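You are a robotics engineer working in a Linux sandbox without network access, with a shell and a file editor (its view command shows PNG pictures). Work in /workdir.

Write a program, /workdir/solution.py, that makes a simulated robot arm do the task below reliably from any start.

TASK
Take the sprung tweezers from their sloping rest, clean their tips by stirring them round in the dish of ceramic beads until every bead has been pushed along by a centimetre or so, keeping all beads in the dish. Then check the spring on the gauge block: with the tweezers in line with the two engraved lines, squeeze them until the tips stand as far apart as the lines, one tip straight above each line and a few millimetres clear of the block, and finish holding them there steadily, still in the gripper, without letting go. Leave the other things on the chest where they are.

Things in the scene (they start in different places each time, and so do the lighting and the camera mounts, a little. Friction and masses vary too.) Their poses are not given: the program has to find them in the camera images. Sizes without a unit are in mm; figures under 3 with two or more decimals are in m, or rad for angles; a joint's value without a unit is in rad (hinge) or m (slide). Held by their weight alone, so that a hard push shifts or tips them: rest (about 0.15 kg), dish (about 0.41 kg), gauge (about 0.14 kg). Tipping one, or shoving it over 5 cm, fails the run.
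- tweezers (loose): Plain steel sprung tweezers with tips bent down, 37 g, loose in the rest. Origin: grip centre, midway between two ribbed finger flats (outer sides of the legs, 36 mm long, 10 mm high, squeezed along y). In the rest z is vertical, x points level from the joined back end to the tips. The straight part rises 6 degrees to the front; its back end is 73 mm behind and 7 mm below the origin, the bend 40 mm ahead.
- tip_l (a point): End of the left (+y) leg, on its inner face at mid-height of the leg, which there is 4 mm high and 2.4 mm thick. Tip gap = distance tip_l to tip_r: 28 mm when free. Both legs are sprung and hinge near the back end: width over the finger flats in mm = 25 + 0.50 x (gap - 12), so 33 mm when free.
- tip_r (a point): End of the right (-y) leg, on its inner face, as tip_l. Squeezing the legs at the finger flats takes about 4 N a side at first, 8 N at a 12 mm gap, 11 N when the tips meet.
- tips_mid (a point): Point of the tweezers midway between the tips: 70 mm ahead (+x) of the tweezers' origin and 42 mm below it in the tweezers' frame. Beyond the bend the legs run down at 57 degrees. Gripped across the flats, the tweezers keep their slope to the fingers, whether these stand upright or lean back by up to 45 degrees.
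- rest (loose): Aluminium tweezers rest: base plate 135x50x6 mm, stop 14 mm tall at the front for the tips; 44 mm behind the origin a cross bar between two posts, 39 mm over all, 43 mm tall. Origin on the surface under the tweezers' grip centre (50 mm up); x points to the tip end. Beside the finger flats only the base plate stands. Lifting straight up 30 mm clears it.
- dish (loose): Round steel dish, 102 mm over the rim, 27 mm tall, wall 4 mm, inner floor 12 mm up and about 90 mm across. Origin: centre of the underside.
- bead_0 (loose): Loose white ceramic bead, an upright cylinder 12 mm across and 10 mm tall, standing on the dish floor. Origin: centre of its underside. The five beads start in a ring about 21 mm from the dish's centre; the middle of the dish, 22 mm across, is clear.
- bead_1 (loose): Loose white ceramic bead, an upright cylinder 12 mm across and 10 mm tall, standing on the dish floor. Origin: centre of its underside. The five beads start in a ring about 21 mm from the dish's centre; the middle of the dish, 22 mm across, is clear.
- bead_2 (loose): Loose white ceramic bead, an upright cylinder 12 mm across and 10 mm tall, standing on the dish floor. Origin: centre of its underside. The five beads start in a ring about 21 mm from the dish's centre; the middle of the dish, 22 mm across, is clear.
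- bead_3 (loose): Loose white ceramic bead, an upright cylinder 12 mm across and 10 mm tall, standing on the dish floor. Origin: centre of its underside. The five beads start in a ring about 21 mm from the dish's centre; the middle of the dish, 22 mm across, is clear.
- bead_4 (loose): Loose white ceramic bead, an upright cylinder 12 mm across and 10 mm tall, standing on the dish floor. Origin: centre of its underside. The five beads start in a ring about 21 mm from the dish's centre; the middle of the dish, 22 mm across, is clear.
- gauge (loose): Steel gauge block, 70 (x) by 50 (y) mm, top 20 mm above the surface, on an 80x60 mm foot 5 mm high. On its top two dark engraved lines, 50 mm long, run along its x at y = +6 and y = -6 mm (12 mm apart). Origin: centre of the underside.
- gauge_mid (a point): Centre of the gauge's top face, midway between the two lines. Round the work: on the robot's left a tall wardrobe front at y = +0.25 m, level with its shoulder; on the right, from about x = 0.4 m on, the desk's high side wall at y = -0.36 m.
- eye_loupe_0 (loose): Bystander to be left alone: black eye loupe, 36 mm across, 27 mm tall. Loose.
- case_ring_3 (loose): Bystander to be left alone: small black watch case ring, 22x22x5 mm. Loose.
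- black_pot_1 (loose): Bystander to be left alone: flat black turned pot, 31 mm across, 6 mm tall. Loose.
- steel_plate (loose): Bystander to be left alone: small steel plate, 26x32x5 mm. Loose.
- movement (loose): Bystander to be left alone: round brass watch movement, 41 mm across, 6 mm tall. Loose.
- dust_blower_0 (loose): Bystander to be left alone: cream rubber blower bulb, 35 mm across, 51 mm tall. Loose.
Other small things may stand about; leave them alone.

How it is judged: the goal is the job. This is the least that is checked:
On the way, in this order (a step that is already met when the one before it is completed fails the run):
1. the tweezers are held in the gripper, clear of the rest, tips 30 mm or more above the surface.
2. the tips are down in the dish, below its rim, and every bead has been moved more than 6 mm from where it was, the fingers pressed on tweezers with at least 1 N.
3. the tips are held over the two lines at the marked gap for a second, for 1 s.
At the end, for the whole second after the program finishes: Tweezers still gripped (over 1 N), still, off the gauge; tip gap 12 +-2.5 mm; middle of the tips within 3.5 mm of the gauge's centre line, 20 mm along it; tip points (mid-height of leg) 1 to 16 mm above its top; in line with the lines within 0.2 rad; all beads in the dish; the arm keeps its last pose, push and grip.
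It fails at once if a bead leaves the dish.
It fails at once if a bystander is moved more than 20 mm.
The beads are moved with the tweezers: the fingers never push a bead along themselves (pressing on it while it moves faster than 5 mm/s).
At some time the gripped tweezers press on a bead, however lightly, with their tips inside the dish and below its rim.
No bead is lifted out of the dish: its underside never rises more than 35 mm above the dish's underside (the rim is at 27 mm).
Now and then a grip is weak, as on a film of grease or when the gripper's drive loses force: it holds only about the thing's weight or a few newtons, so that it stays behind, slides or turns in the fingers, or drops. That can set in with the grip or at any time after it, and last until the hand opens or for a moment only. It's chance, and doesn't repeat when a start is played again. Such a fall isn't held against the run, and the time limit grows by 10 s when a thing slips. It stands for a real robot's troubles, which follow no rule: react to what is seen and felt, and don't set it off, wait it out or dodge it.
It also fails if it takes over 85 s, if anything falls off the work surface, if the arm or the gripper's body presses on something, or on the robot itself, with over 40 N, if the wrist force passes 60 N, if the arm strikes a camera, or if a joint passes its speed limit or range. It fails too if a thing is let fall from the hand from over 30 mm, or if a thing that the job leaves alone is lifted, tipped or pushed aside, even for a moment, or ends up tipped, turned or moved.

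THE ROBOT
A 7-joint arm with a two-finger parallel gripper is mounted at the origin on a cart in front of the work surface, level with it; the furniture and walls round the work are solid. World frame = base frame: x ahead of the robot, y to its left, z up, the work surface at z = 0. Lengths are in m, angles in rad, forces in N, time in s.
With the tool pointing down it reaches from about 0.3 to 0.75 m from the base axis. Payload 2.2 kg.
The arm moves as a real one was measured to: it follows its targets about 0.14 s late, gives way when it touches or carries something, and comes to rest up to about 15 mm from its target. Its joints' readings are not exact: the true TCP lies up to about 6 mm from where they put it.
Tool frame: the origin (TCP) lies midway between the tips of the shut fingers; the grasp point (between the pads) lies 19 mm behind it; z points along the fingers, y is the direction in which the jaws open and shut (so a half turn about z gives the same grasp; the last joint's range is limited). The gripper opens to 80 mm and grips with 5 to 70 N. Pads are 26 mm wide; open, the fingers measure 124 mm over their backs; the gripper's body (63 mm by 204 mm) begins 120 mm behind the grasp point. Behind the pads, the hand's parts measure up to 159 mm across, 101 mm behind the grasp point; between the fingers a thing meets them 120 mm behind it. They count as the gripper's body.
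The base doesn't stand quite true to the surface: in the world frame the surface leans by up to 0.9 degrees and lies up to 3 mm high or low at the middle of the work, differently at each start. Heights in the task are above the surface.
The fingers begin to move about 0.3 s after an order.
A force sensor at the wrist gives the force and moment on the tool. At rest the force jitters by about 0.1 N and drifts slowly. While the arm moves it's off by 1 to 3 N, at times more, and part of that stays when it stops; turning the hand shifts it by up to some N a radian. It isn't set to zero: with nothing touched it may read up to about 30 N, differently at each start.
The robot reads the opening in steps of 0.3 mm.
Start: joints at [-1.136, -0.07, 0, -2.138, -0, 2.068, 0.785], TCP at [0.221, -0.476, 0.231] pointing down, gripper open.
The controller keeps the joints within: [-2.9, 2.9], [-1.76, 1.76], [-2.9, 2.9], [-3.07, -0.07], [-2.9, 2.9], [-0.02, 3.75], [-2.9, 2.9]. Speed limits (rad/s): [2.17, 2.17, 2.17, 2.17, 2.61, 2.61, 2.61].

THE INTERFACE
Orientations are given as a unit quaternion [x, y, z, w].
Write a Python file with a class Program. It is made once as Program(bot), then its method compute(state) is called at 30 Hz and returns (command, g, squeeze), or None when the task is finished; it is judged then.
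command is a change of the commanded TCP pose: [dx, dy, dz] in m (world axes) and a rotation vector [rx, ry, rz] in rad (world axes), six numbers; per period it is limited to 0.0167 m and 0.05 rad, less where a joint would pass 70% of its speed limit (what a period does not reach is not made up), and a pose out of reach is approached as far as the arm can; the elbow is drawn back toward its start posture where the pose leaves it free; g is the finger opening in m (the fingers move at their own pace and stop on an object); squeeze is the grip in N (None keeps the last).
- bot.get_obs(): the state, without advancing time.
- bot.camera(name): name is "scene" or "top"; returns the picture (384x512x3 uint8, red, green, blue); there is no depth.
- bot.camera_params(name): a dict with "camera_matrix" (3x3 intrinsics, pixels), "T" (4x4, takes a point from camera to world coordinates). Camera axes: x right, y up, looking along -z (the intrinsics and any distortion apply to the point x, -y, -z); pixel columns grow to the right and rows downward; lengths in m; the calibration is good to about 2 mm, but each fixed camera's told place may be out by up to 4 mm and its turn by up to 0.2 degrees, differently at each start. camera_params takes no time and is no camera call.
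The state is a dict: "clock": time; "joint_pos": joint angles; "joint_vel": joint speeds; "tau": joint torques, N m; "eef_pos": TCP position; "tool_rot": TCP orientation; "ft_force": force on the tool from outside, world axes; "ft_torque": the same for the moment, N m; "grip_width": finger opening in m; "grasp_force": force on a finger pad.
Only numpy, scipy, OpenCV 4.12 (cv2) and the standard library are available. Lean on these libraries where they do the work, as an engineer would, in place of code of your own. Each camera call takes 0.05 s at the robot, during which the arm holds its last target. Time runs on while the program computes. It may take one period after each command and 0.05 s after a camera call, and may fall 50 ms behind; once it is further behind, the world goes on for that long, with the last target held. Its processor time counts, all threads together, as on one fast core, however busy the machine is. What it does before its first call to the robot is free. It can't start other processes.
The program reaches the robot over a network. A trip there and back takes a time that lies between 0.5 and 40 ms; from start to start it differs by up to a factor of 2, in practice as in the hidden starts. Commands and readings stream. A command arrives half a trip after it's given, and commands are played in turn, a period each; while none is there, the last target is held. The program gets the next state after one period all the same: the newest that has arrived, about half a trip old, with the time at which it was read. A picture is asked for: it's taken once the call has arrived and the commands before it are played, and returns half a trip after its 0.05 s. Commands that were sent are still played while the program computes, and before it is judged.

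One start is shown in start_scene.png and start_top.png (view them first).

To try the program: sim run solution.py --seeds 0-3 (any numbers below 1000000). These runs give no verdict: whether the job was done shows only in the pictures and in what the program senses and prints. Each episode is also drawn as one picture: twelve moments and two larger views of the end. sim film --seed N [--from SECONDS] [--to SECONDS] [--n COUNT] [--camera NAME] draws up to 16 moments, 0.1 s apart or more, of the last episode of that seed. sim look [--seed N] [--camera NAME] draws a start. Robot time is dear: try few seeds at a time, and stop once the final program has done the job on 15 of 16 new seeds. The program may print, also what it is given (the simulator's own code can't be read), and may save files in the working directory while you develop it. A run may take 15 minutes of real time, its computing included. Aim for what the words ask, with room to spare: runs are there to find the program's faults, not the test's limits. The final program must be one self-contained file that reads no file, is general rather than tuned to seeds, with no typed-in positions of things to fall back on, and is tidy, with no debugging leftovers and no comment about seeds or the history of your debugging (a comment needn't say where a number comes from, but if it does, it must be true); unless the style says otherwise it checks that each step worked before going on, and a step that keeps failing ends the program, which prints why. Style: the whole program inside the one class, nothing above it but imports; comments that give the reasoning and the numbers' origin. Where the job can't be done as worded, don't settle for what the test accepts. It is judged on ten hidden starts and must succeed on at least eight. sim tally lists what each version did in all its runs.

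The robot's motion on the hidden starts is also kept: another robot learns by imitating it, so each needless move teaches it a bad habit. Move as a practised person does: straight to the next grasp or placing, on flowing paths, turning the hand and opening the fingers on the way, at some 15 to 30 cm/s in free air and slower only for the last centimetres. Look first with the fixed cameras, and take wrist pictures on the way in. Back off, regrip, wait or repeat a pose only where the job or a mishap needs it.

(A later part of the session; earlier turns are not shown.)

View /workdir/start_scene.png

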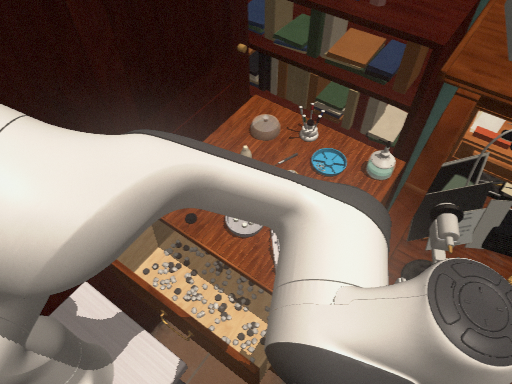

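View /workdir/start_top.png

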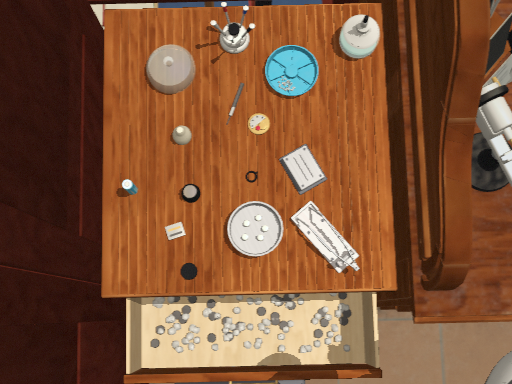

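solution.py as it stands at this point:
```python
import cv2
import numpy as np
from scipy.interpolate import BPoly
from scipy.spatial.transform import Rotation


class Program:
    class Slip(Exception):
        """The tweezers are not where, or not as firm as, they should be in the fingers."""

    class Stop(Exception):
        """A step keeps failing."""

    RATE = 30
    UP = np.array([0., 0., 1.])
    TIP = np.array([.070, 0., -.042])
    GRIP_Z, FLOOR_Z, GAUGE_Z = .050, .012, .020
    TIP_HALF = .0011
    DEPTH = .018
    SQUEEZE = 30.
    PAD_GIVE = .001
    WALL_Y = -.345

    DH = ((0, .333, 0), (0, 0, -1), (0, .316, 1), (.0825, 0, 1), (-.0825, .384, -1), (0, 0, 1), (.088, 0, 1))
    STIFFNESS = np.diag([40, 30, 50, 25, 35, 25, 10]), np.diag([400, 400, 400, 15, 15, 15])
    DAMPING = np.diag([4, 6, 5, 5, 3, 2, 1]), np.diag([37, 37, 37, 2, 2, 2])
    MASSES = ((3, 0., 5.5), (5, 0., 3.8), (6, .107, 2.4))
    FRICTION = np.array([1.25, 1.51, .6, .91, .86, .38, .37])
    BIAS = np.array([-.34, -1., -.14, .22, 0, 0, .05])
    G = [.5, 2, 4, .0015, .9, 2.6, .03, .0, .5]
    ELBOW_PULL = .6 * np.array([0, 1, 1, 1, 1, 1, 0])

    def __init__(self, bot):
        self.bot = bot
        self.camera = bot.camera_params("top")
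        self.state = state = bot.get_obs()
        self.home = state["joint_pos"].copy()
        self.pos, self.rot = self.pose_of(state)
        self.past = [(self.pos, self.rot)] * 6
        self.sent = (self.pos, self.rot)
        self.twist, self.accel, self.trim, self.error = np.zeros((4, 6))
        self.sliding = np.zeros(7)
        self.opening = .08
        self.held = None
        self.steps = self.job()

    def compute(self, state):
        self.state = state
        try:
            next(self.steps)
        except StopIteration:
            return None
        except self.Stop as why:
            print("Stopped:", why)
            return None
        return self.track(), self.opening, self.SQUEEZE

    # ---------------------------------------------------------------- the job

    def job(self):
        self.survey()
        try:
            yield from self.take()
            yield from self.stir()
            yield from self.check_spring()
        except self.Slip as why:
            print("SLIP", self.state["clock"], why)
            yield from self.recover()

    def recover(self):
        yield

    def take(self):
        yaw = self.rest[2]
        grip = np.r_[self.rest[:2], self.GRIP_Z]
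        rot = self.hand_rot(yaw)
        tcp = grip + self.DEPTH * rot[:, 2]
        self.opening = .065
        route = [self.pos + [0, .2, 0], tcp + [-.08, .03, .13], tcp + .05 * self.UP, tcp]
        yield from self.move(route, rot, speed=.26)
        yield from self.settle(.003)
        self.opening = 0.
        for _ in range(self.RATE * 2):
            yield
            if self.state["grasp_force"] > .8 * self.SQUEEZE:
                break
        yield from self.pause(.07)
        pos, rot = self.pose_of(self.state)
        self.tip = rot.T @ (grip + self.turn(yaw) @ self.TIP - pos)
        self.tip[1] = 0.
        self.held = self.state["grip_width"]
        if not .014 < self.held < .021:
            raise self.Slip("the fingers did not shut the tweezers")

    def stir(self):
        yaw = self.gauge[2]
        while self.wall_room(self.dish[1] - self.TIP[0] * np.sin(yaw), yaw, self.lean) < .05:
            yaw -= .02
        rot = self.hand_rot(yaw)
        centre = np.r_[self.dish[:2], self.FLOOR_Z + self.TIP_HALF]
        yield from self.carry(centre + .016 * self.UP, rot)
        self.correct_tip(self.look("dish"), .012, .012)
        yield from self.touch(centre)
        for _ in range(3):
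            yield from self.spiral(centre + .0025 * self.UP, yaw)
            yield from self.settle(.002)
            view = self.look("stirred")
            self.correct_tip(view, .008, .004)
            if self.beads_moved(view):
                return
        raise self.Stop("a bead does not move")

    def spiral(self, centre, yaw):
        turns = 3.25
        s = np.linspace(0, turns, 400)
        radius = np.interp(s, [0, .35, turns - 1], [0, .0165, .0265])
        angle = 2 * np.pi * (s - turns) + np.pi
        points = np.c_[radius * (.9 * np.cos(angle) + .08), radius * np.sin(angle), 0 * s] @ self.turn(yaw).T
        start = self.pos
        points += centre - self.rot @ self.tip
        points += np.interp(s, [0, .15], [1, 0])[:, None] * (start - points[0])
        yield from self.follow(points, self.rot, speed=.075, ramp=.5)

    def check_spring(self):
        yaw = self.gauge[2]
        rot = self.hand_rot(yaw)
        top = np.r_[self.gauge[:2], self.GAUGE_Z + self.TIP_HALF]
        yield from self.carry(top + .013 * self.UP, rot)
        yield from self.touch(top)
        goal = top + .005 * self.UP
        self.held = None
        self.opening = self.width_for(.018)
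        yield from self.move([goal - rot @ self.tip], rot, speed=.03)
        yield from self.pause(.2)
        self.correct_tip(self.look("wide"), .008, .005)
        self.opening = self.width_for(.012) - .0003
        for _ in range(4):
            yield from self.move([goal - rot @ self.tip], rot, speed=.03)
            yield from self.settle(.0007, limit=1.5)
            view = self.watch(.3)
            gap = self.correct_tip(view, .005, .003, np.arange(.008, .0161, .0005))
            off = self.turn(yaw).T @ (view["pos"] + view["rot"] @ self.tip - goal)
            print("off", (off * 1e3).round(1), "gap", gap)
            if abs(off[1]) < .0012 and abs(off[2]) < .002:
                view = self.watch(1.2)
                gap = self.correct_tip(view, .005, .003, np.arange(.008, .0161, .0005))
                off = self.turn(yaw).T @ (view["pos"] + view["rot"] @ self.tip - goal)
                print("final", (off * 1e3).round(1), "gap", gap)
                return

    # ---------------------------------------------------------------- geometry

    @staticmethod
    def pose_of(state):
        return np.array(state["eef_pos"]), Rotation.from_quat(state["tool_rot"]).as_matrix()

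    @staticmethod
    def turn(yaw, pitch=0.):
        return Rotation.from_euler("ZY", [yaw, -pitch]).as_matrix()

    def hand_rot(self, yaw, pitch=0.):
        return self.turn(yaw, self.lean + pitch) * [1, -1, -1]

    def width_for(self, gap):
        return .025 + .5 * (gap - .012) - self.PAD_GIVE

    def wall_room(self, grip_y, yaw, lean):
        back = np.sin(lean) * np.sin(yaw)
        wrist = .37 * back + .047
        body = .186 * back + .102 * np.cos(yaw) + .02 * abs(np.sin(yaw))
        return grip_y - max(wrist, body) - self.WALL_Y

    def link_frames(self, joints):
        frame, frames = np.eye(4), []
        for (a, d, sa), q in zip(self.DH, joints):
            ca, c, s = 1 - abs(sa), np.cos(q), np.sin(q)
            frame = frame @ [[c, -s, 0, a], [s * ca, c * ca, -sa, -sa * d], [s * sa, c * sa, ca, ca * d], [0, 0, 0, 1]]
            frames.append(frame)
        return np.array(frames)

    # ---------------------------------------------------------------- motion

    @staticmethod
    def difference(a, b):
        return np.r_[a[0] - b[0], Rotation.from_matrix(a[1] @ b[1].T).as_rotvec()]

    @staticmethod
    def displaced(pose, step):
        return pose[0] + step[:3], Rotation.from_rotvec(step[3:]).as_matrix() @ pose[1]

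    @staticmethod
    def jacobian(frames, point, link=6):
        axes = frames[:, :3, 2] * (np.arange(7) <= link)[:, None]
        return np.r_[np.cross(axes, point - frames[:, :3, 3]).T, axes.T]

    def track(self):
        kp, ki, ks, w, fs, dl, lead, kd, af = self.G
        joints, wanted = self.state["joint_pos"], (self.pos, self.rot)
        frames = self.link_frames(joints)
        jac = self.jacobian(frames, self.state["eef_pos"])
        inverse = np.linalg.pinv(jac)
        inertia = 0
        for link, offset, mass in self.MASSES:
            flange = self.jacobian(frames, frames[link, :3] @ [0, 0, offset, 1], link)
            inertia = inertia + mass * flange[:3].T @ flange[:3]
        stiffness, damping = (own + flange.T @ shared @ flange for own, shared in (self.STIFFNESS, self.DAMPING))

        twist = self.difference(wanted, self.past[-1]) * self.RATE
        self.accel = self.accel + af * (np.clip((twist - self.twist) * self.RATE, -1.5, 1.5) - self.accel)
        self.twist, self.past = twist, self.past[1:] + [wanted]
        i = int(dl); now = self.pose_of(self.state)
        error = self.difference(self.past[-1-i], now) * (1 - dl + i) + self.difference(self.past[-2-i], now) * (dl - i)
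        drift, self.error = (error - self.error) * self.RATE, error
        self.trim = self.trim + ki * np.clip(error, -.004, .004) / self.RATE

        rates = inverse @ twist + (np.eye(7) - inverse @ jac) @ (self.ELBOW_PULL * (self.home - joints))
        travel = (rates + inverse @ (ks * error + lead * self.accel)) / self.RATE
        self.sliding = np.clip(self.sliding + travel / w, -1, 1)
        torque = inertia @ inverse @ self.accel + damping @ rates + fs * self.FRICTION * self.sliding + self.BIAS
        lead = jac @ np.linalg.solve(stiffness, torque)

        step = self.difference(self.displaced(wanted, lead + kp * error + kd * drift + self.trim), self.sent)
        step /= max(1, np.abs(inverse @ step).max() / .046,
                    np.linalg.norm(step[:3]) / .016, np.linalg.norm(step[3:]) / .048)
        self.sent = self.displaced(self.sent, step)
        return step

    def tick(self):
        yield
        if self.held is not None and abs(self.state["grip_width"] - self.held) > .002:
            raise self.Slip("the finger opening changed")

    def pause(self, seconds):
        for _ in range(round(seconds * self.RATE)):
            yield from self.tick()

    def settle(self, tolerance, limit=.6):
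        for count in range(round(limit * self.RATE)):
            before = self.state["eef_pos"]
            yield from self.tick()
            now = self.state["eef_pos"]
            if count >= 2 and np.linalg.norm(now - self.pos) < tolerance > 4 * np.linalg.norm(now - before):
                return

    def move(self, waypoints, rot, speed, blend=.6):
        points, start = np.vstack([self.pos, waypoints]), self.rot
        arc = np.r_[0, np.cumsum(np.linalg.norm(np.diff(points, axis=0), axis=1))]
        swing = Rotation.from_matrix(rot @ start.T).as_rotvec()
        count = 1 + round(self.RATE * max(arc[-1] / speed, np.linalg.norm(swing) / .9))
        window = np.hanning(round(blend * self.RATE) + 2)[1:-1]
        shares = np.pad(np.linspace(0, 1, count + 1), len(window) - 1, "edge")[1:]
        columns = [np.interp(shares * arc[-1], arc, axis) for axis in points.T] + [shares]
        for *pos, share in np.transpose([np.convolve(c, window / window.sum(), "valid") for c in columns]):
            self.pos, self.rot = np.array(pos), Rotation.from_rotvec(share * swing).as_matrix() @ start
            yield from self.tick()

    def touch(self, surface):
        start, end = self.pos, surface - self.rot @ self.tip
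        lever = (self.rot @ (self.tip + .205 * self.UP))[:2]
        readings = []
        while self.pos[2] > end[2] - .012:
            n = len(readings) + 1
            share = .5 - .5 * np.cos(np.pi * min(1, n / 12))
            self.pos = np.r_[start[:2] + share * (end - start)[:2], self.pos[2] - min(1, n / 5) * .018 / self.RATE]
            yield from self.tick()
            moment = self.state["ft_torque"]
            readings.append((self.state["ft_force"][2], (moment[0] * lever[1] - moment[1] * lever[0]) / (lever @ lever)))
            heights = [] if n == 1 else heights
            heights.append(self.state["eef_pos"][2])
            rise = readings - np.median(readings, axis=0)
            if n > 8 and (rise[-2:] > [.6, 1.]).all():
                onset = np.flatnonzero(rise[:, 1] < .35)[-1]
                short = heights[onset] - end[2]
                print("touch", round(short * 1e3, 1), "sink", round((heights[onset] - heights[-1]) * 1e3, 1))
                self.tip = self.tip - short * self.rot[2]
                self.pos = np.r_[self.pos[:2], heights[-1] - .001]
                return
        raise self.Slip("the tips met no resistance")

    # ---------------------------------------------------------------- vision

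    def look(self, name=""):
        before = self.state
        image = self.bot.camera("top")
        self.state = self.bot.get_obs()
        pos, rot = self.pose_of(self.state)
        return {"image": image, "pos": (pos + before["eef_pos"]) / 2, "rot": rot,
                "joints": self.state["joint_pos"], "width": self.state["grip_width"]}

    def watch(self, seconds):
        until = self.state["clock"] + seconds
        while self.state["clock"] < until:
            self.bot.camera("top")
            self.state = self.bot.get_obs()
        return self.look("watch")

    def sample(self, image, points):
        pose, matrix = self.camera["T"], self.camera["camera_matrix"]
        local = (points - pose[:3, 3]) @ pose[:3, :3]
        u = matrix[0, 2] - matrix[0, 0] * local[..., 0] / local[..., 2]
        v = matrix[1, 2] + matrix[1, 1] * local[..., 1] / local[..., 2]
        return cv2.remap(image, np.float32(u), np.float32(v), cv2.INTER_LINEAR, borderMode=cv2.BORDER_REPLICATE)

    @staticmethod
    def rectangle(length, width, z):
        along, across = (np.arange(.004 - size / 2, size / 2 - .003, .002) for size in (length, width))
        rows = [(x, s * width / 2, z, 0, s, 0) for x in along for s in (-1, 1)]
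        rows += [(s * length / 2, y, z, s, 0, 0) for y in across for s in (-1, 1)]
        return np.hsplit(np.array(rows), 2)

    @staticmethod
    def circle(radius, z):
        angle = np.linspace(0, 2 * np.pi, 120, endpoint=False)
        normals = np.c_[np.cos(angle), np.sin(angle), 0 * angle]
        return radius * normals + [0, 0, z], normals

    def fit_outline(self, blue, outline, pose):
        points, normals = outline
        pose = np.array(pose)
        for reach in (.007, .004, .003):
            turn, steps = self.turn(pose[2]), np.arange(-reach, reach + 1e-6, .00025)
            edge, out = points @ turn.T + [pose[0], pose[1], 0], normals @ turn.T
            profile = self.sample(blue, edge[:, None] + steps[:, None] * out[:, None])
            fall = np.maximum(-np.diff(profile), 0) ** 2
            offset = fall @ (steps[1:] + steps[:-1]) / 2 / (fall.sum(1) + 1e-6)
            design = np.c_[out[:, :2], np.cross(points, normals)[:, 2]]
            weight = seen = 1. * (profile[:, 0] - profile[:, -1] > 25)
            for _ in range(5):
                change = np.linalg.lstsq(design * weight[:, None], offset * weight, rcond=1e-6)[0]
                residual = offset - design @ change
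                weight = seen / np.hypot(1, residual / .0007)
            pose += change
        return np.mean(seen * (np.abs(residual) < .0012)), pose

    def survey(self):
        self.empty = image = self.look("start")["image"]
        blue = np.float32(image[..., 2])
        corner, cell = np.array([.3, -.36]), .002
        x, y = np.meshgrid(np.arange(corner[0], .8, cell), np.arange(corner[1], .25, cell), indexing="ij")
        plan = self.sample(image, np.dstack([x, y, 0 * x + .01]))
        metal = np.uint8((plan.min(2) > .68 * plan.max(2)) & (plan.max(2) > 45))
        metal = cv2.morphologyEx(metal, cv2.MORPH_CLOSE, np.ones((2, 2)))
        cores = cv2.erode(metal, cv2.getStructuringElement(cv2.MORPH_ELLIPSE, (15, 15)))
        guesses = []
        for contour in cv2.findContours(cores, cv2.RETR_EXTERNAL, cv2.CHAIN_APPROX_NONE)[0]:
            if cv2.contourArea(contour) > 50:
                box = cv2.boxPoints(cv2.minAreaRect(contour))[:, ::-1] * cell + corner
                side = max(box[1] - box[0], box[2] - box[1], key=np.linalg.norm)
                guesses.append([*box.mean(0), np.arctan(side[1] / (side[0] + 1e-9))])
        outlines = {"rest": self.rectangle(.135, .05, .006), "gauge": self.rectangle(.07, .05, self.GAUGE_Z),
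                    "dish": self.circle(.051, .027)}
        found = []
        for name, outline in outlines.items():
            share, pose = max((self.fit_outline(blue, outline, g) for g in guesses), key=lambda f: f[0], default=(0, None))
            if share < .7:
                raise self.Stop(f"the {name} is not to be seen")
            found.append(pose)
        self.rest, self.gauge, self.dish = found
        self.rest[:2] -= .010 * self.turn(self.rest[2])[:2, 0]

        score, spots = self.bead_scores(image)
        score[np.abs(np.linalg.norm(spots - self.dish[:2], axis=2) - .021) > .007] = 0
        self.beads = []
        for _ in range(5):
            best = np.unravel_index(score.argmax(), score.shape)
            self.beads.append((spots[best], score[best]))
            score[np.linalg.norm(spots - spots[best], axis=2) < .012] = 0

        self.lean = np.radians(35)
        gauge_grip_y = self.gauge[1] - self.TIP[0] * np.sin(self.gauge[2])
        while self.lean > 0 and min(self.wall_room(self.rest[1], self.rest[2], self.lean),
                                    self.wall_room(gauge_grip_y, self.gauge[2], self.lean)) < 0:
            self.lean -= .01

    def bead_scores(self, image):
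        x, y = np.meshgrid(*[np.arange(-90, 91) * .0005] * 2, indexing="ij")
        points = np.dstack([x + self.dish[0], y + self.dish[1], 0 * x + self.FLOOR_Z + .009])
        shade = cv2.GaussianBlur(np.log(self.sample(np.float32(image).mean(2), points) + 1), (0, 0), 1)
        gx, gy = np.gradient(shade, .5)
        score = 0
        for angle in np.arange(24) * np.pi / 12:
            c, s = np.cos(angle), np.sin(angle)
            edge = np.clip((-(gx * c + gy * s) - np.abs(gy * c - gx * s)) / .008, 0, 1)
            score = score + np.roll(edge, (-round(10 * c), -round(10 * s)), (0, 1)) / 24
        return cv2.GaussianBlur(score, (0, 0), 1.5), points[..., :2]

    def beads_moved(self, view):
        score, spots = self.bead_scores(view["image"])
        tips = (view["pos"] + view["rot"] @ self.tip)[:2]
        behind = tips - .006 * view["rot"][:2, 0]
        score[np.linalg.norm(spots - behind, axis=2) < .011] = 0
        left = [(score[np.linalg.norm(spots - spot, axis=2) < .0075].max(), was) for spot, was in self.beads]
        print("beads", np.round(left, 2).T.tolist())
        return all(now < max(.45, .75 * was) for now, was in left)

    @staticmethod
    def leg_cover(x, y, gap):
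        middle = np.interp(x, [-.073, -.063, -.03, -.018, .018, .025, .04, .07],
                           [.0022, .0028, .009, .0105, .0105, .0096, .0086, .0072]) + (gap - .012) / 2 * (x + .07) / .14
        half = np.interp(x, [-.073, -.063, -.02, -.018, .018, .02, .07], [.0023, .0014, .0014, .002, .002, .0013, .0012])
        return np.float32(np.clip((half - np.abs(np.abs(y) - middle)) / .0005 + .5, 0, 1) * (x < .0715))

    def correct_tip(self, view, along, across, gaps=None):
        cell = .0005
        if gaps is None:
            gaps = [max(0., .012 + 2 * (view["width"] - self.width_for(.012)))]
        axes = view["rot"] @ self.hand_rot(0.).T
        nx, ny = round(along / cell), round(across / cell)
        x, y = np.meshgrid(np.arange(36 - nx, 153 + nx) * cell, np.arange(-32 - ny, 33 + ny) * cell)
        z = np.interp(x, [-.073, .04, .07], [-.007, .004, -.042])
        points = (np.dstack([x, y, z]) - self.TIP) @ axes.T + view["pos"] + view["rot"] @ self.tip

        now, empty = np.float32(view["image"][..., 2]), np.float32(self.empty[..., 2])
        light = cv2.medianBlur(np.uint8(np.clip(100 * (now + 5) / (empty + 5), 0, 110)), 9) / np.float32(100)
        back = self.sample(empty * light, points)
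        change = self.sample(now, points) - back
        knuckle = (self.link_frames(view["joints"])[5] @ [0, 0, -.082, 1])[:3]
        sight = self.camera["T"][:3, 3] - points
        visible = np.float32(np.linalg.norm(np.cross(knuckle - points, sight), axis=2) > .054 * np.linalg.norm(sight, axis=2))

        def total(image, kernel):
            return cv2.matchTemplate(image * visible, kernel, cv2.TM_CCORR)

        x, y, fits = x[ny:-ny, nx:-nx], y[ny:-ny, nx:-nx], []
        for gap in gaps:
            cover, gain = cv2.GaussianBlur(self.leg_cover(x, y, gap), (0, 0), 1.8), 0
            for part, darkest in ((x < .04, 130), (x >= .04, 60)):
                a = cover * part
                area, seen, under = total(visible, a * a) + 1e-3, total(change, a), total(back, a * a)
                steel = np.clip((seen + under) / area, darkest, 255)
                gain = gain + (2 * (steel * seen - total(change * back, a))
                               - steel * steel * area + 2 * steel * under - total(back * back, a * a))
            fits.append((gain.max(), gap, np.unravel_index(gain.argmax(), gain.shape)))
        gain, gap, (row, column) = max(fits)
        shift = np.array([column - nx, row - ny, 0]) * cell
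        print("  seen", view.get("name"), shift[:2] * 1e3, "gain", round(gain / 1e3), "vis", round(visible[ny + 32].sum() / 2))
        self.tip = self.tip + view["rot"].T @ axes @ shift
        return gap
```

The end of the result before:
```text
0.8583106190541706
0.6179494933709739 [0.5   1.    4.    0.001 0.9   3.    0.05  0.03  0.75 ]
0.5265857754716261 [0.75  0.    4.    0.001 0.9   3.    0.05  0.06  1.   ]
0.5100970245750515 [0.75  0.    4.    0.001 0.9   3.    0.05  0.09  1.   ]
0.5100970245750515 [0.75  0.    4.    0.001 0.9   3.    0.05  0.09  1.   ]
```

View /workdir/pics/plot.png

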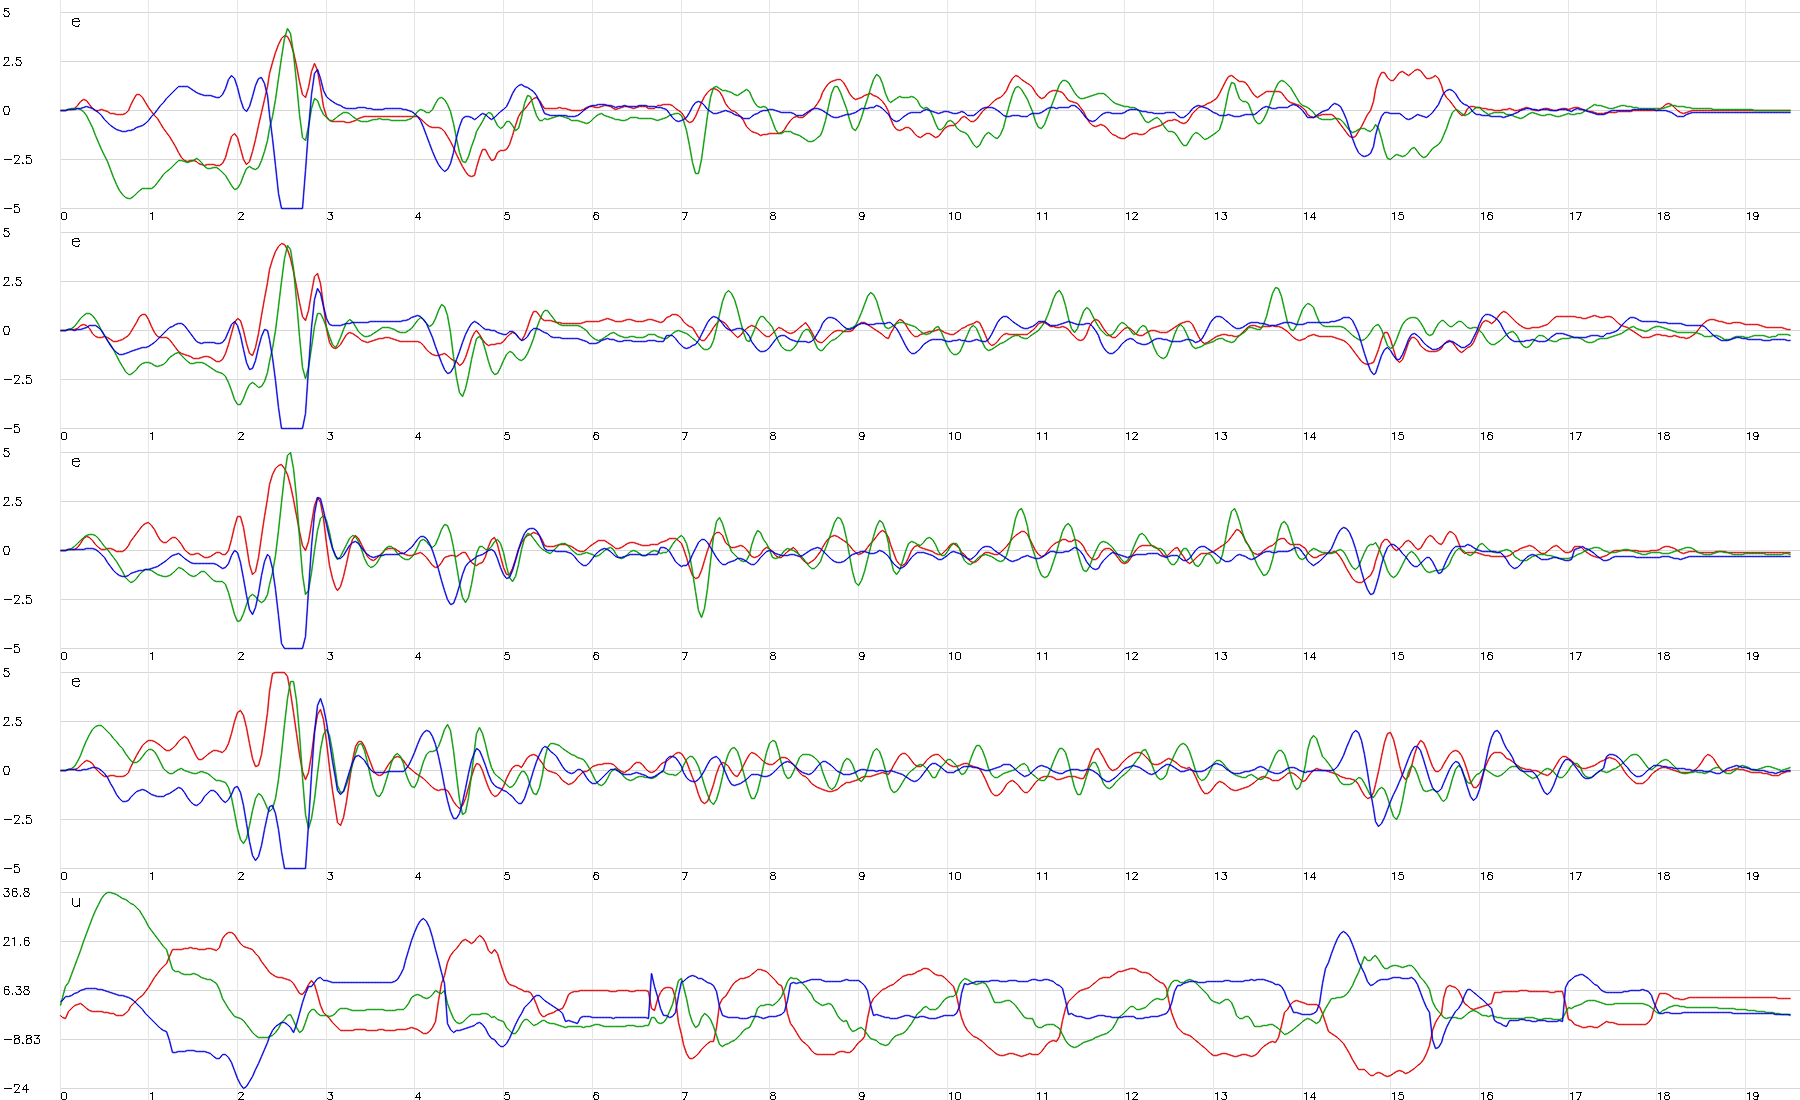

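```bash
cd /workdir; python3 - <<'E'
s=open('solution.py').read()
def sub(a,b,new):
    global s
    i=s.index(a);j=s.index(b,i);s=s[:i]+new+s[j:]
s=s.replace("    G = [.5, 2, 4, .0015, .9, 2.6, .03, .0, .5]\n","")
s=s.replace("        kp, ki, ks, w, fs, dl, lead, kd, af = self.G\n","")
sub("        twist = self.difference(wanted","        step /= max",'''        twist = self.difference(wanted, self.past[-1][0]) * self.RATE
        accel = np.clip((twist - self.past[-1][1]) * self.RATE, -1.5, 1.5)
        due_pose, due_twist = self.past[0]
        self.past = self.past[1:] + [(wanted, twist)]
        self.error = error = self.difference(due_pose, self.pose_of(self.state))
        self.trim = self.trim + .7 * np.clip(error, -.003, .003) / self.RATE
        feedback = .6 * error + .07 * (due_twist - jac @ self.state["joint_vel"]) + self.trim

        rates = inverse @ twist + (np.eye(7) - inverse @ jac) @ (self.ELBOW_PULL * (self.home - joints))
        travel = (rates + inverse @ (4 * error + .05 * accel)) / self.RATE
        self.sliding = np.clip(self.sliding + travel / .001, -1, 1)
        torque = inertia @ inverse @ accel + damping @ rates + .9 * self.FRICTION * self.sliding + self.BIAS
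        lead = jac @ np.linalg.solve(stiffness, torque)

        step = self.difference(self.displaced(wanted, lead + feedback), self.sent)
''')
s=s.replace("self.past = [(self.pos, self.rot)] * 6","self.past = [((self.pos, self.rot), np.zeros(6))] * 3")
s=s.replace("self.twist, self.accel, self.trim, self.error = np.zeros((4, 6))","self.trim = np.zeros(6)")
s=s.replace("np.linalg.norm(swing) / .9","np.linalg.norm(swing) / .8")
sub("        route = [","        for _ in range(self.RATE * 2)",'''        route = [self.pos + [.02, .17, 0], tcp + [-.06, -.01, .11], tcp + .03 * self.UP, tcp]
        yield from self.move(route, rot, speed=.24, blend=.8)
        self.opening = 0.
''')
sub("    def stir(self)","    # ---------------------------------------------------------------- geometry",'''    def tips(self):
        return self.pos + self.rot @ self.tip

    def show(self, target, yaw):
        rot, start = self.hand_rot(yaw), self.tips()[:2]
        grid = np.arange(-.1, .1, .004)
        spots = (start + target) / 2 + np.stack(np.meshgrid(grid, grid), -1).reshape(-1, 2)
        patch = np.array([(x, y, -1.4 * x) for x in np.arange(-.032, .013, .004) for y in np.arange(-.012, .013, .004)])
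        points = np.c_[spots, np.full(len(spots), self.CRUISE_Z)][:, None] + patch @ self.turn(yaw).T
        bright = (self.sample(self.empty[..., 2], points) > self.DARK).mean(1)
        cost = np.linalg.norm(spots - start, axis=1) + 1.1 * np.linalg.norm(spots - target, axis=1) + .4 * bright
        cost[self.wall_room(spots[:, 1] - self.TIP[0] * np.sin(yaw), yaw, self.lean) < 0] = np.inf
        spot = np.r_[spots[cost.argmin()], self.CRUISE_Z] - rot @ self.tip
        yield from self.move([np.r_[self.pos[:2], spot[2]], spot], rot, speed=.17)
        yield from self.pause(.1)
        self.correct_tip(self.look("show"), .016, .014, dark_only=True)

    def stir(self):
        yaw = self.gauge[2]
        while self.wall_room(self.dish[1] - self.TIP[0] * np.sin(yaw), yaw, self.lean) < .05:
            yaw -= .02
        yield from self.show(self.dish[:2], yaw)
        centre = np.r_[self.dish[:2], self.FLOOR_Z + self.TIP_HALF]
        yield from self.carry(centre + .013 * self.UP, self.rot)
        yield from self.touch(centre)
        for _ in range(3):
            yield from self.spiral(centre + .0025 * self.UP, yaw)
            yield from self.pause(.1)
            view = self.look("stirred")
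            self.correct_tip(view, .008, .004)
            if self.beads_moved(view):
                return
        raise self.Stop("a bead does not move")

    def spiral(self, centre, yaw):
        turns = 3.5
        s = np.linspace(0, turns, 400)
        radius = np.interp(s, [0, .35, turns - 1], [0, .015, .028])
        angle = 2 * np.pi * (s - turns) + np.pi
        points = np.c_[radius * (.95 * np.cos(angle) + .04), radius * np.sin(angle), 0 * s] @ self.turn(yaw).T
        yield from self.move(points + centre - self.rot @ self.tip, self.rot, speed=.08, blend=.4)

    def check_spring(self):
        yaw = self.gauge[2]
        rot = self.hand_rot(yaw)
        top = np.r_[self.mark, self.GAUGE_Z + self.TIP_HALF]
        yield from self.carry(top + .011 * self.UP, rot)
        yield from self.touch(top)
        goal = top + .005 * self.UP
        self.held = None
        self.opening = self.width_for(.018)
        yield from self.move([goal - rot @ self.tip], rot, speed=.03, blend=.35)
        yield from self.pause(.15)
        self.correct_tip(self.look("wide"), .008, .005)
        self.opening = self.width_for(.012) - .0003
        for _ in range(4):
            yield from self.move([goal - rot @ self.tip], rot, speed=.03, blend=.35)
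            yield from self.settle(.0007, limit=1.5)
            view = self.watch(.3)
            gap = self.correct_tip(view, .005, .003, np.arange(.008, .0161, .0005))
            off = self.turn(yaw).T @ (view["pos"] + view["rot"] @ self.tip - goal)
            print("off", (off * 1e3).round(1), "gap", gap)
            if abs(off[1]) < .0012 and abs(off[2]) < .002:
                view = self.watch(1.2)
                gap = self.correct_tip(view, .005, .003, np.arange(.008, .0161, .0005))
                off = self.turn(yaw).T @ (view["pos"] + view["rot"] @ self.tip - goal)
                print("final", (off * 1e3).round(1), "gap", gap)
                return

''')
s=s.replace("    def touch(",'''    def carry(self, tips, rot):
        end = tips - rot @ self.tip
        cruise = end[2] + self.CRUISE_Z - tips[2]
        yield from self.move([np.r_[self.pos[:2], cruise], np.r_[end[:2], cruise], end], rot, speed=.18)

    def touch(''')
s=s.replace("    WALL_Y = -.345\n","    WALL_Y = -.345\n    CRUISE_Z = .050\n    DARK = 110\n")
s=s.replace('''        self.lean = np.radians(35)
        gauge_grip_y = self.gauge[1]''','''        self.mark = self.gauge[:2] - .008 * self.turn(self.gauge[2])[:2, 0]
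        self.lean = np.radians(35)
        gauge_grip_y = self.mark[1]''')
sub("        left = [(score","    @staticmethod\n    def leg_cover",'''        left = [(score[np.linalg.norm(spots - spot, axis=2) < .0075].max(), was) for spot, was in self.beads]
        print("beads", np.round(left, 2).T.tolist())
        return all(now < max(.45, .75 * was) for now, was in left)

''')
s=s.replace('''        tips = (view["pos"] + view["rot"] @ self.tip)[:2]
''','''        score[score < cv2.dilate(score, np.ones((13, 13)))] = 0
        tips = (view["pos"] + view["rot"] @ self.tip)[:2]
''')
s=s.replace("along, across, gaps=None):","along, across, gaps=None, dark_only=False):")
s=s.replace('''
        def total(image''','''        if dark_only:
            visible *= self.sample(cv2.dilate(empty, np.ones((3, 3))), points) < self.DARK

        def total(image''')
s=s.replace("((x < .04, 130), (x >= .04, 60))","((x < .04, 80), (x >= .04, 70))").replace("(x < .0715)","(x < .0705)")
open('solution.py','w').write(s)
E
cat > dev/hook1.txt <<'E'
    def check_spring(s):
        yield from super().check_spring()
        s.both("done")
        yield from s.move([s.pos + [0,0,.015], s.pos + s.turn(s.gauge[2]) @ [0,.065,.015]], s.rot, .15); yield from s.pause(.4)
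        print("wood", s.correct_tip(s.look("wood"), .008, .006, np.arange(.008, .018, .00025)), s.state["grip_width"])
        for g in (.0227, .026):
            s.opening = g; yield from s.pause(.6)
            print("wood", s.correct_tip(s.look("wood"), .008, .006, np.arange(.006, .02, .00025)), s.state["grip_width"])
E
cat solution.py dev/hook.txt dev/hook0.txt dev/hook1.txt > dev/t.py; rm log/r*; sim run dev/t.py --seeds 20-25
```

```text
seed 20: ran (26.71 s, 1.04 s of it while the program computed)
  peaks (forces smoothed over 0.04 s; joint_speed as a share of its limit): {'wrist_N': 1.42, 'joint_speed': 0.58}
  printed:
      seen show [0. 0.] gain 2271 vis 52
    touch -0.2 sink 1.7
      seen stirred [-6.  0.] gain 3699 vis 72
    beads [[0.19, 0.0, 0.18, 0.26, 0.31], [1.0, 0.98, 0.97, 0.96, 0.79]]
    touch 1.5 sink 1.7
      seen wide [ 6.5 -3. ] gain 1687 vis 54
      seen watch [-0.5  2.5] gain 2337 vis 58
    off [-0.7  2.6 -0.5] gap 0.013500000000000005
      seen watch [0.5 0. ] gain 2285 vis 58
    off [ 0.1  0.5 -0.2] gap 0.014000000000000005
      seen watch [0.5 0. ] gain 2250 vis 58
    final [ 0.7  0.5 -0.2] gap 0.013500000000000005
      seen wood [-3.5  0. ] gain 5602 vis 65
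    wood 0.013250000000000005 0.023856000000000002
      seen wood [0.5 0. ] gain 5230 vis 62
    wood 0.011250000000000005 0.023004
      seen wood [-0.5  0. ] gain 5424 vis 62
    wood 0.01775000000000001 0.026128000000000002
    /workdir/log/r33945.pkl lean 30 rest [ 0.453 -0.199  0.556] gauge [ 0.635 -0.157  0.533]
seed 21: ran (25.29 s, 0.97 s of it while the program computed)
  peaks (forces smoothed over 0.04 s; joint_speed as a share of its limit): {'wrist_N': 1.34, 'joint_speed': 0.62}
  printed:
      seen show [-3.  5.] gain 8340 vis 82
    touch 0.3 sink 1.6
      seen stirred [3.5 0.5] gain 5019 vis 60
    beads [[0.09, 0.25, 0.16, 0.0, 0.18], [0.97, 0.97, 0.96, 0.95, 0.84]]
    touch -1.9 sink 1.5
      seen wide [ 3.  -0.5] gain 5021 vis 60
      seen watch [0.  0.5] gain 5435 vis 62
    off [-0.1  0.9 -0.5] gap 0.012500000000000004
      seen watch [0. 0.] gain 5453 vis 62
    final [-0.   0.9 -0.5] gap 0.013000000000000005
      seen wood [-5.5 -0.5] gain 7795 vis 66
    wood 0.013500000000000005 0.023856000000000002
      seen wood [ 0.  -0.5] gain 8103 vis 62
    wood 0.011750000000000005 0.023004
      seen wood [-1.5  0. ] gain 7627 vis 62
    wood 0.01775000000000001 0.026128000000000002
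    /workdir/log/r84703.pkl lean 29 rest [ 0.476 -0.186  0.383] gauge [ 0.653 -0.141  0.653]
seed 22: ran (25.27 s, 0.95 s of it while the program computed)
  peaks (forces smoothed over 0.04 s; joint_speed as a share of its limit): {'wrist_N': 1.38, 'joint_speed': 0.55}
  printed:
      seen show [-6.5  2.5] gain 15964 vis 90
    touch 0.9 sink 2.2
      seen stirred [3. 0.] gain 8288 vis 58
    beads [[0.03, 0.15, 0.03, 0.03, 0.03], [0.63, 0.6, 0.56, 0.47, 0.41]]
    touch -0.7 sink 2.0
      seen wide [3.  0.5] gain 5110 vis 54
      seen watch [0.  0.5] gain 5499 vis 54
    off [ 0.1  0.8 -0.5] gap 0.013000000000000005
      seen watch [0. 0.] gain 5574 vis 54
    final [ 0.1  0.8 -0.5] gap 0.013000000000000005
      seen wood [-8. -1.] gain 17379 vis 74
    wood 0.013750000000000005 0.023856000000000002
      seen wood [-8.  -0.5] gain 17866 vis 70
    wood 0.013000000000000006 0.023004
      seen wood [-8.  0.] gain 15617 vis 62
    wood 0.01850000000000001 0.026128000000000002
    /workdir/log/r39901.pkl lean 27 rest [ 0.456 -0.201  0.607] gauge [ 0.607 -0.15   0.461]
seed 23: ran (25.44 s, 1.12 s of it while the program computed)
  peaks (forces smoothed over 0.04 s; joint_speed as a share of its limit): {'wrist_N': 1.46, 'joint_speed': 0.67}
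  printed:
      seen show [-0.5  1. ] gain 10973 vis 44
    touch 1.0 sink 1.5
      seen stirred [0. 0.] gain 6820 vis 58
    beads [[0.45, 0.29, 0.17, 0.09, 0.2], [0.98, 0.98, 0.97, 0.97, 0.94]]
    touch -1.2 sink 1.8
      seen wide [-8.   0.5] gain 9020 vis 74
      seen watch [-5.  0.] gain 9081 vis 68
    off [-5.6 -0.2 -0.1] gap 0.014000000000000005
      seen watch [-4.5  0. ] gain 9826 vis 68
    final [-10.1  -0.2  -0.1] gap 0.014500000000000006
      seen wood [ 8. -1.] gain 17009 vis 69
    wood 0.014250000000000006 0.023856000000000002
      seen wood [-2.5  0. ] gain 17978 vis 74
    wood 0.012500000000000006 0.023004
      seen wood [3. 0.] gain 17423 vis 74
    wood 0.01825000000000001 0.026128000000000002
    /workdir/log/r54250.pkl lean 35 rest [ 0.47  -0.191  0.393] gauge [ 0.508 -0.041  0.554]
seed 24: ran (25.24 s, 1.21 s of it while the program computed)
  peaks (forces smoothed over 0.04 s; joint_speed as a share of its limit): {'wrist_N': 1.35, 'joint_speed': 0.61}
  printed:
      seen show [-5. 11.] gain 8534 vis 60
    touch 1.9 sink 1.4
      seen stirred [1. 0.] gain 6079 vis 56
    beads [[0.14, 0.02, 0.03, 0.04, 0.02], [0.48, 0.48, 0.47, 0.45, 0.44]]
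    touch 0.5 sink 1.8
      seen wide [-8.  0.] gain 10477 vis 74
      seen watch [-4.  -0.5] gain 7953 vis 66
    off [-4.2 -0.3 -0.1] gap 0.013500000000000005
      seen watch [-5.  0.] gain 8033 vis 62
    final [-9.2 -0.3 -0.1] gap 0.014500000000000006
      seen wood [ 4.5 -0.5] gain 18963 vis 64
    wood 0.014250000000000006 0.023856000000000002
      seen wood [-3.5  0. ] gain 17653 vis 68
    wood 0.013000000000000006 0.023004
      seen wood [1.5 0. ] gain 18130 vis 65
    wood 0.01800000000000001 0.026128000000000002
    /workdir/log/r93417.pkl lean 34 rest [ 0.452 -0.189  0.548] gauge [ 0.499 -0.042  0.576]
seed 25: ran (24.99 s, 0.95 s of it while the program computed)
  peaks (forces smoothed over 0.04 s; joint_speed as a share of its limit): {'wrist_N': 1.38, 'joint_speed': 0.6}
  printed:
      seen show [-1.5  3.5] gain 7055 vis 80
    touch -1.2 sink 1.7
      seen stirred [-1.5 -0.5] gain 3217 vis 60
    beads [[0.49, 0.48, 0.0, 0.35, 0.23], [0.97, 0.97, 0.96, 0.96, 0.93]]
    touch 1.7 sink 1.7
      seen wide [3.5 2. ] gain 1876 vis 55
      seen watch [-5.   0.5] gain 2599 vis 56
    off [-5.5  0.6 -0.1] gap 0.014000000000000005
      seen watch [-5.  -0.5] gain 2630 vis 50
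    final [-10.5   0.2  -0.1] gap 0.014500000000000006
      seen wood [ 4.  -0.5] gain 9988 vis 70
    wood 0.013750000000000005 0.023856000000000002
      seen wood [-3.  0.] gain 9879 vis 74
    wood 0.012250000000000006 0.023004
      seen wood [3.5 0. ] gain 10214 vis 72
    wood 0.01800000000000001 0.026128000000000002
    /workdir/log/r45064.pkl lean 26 rest [ 0.448 -0.206  0.497] gauge [ 0.478 -0.06   0.726]
seed 20 drawn, picture: /workdir/pics/film_25_20.png
seed 21 drawn, picture: /workdir/pics/film_25_21.png
seed 22 drawn, picture: /workdir/pics/film_25_22.png
seed 23 drawn, picture: /workdir/pics/film_25_23.png
seed 24 drawn, picture: /workdir/pics/film_25_24.png
seed 25 drawn, picture: /workdir/pics/film_25_25.png
6 run
```

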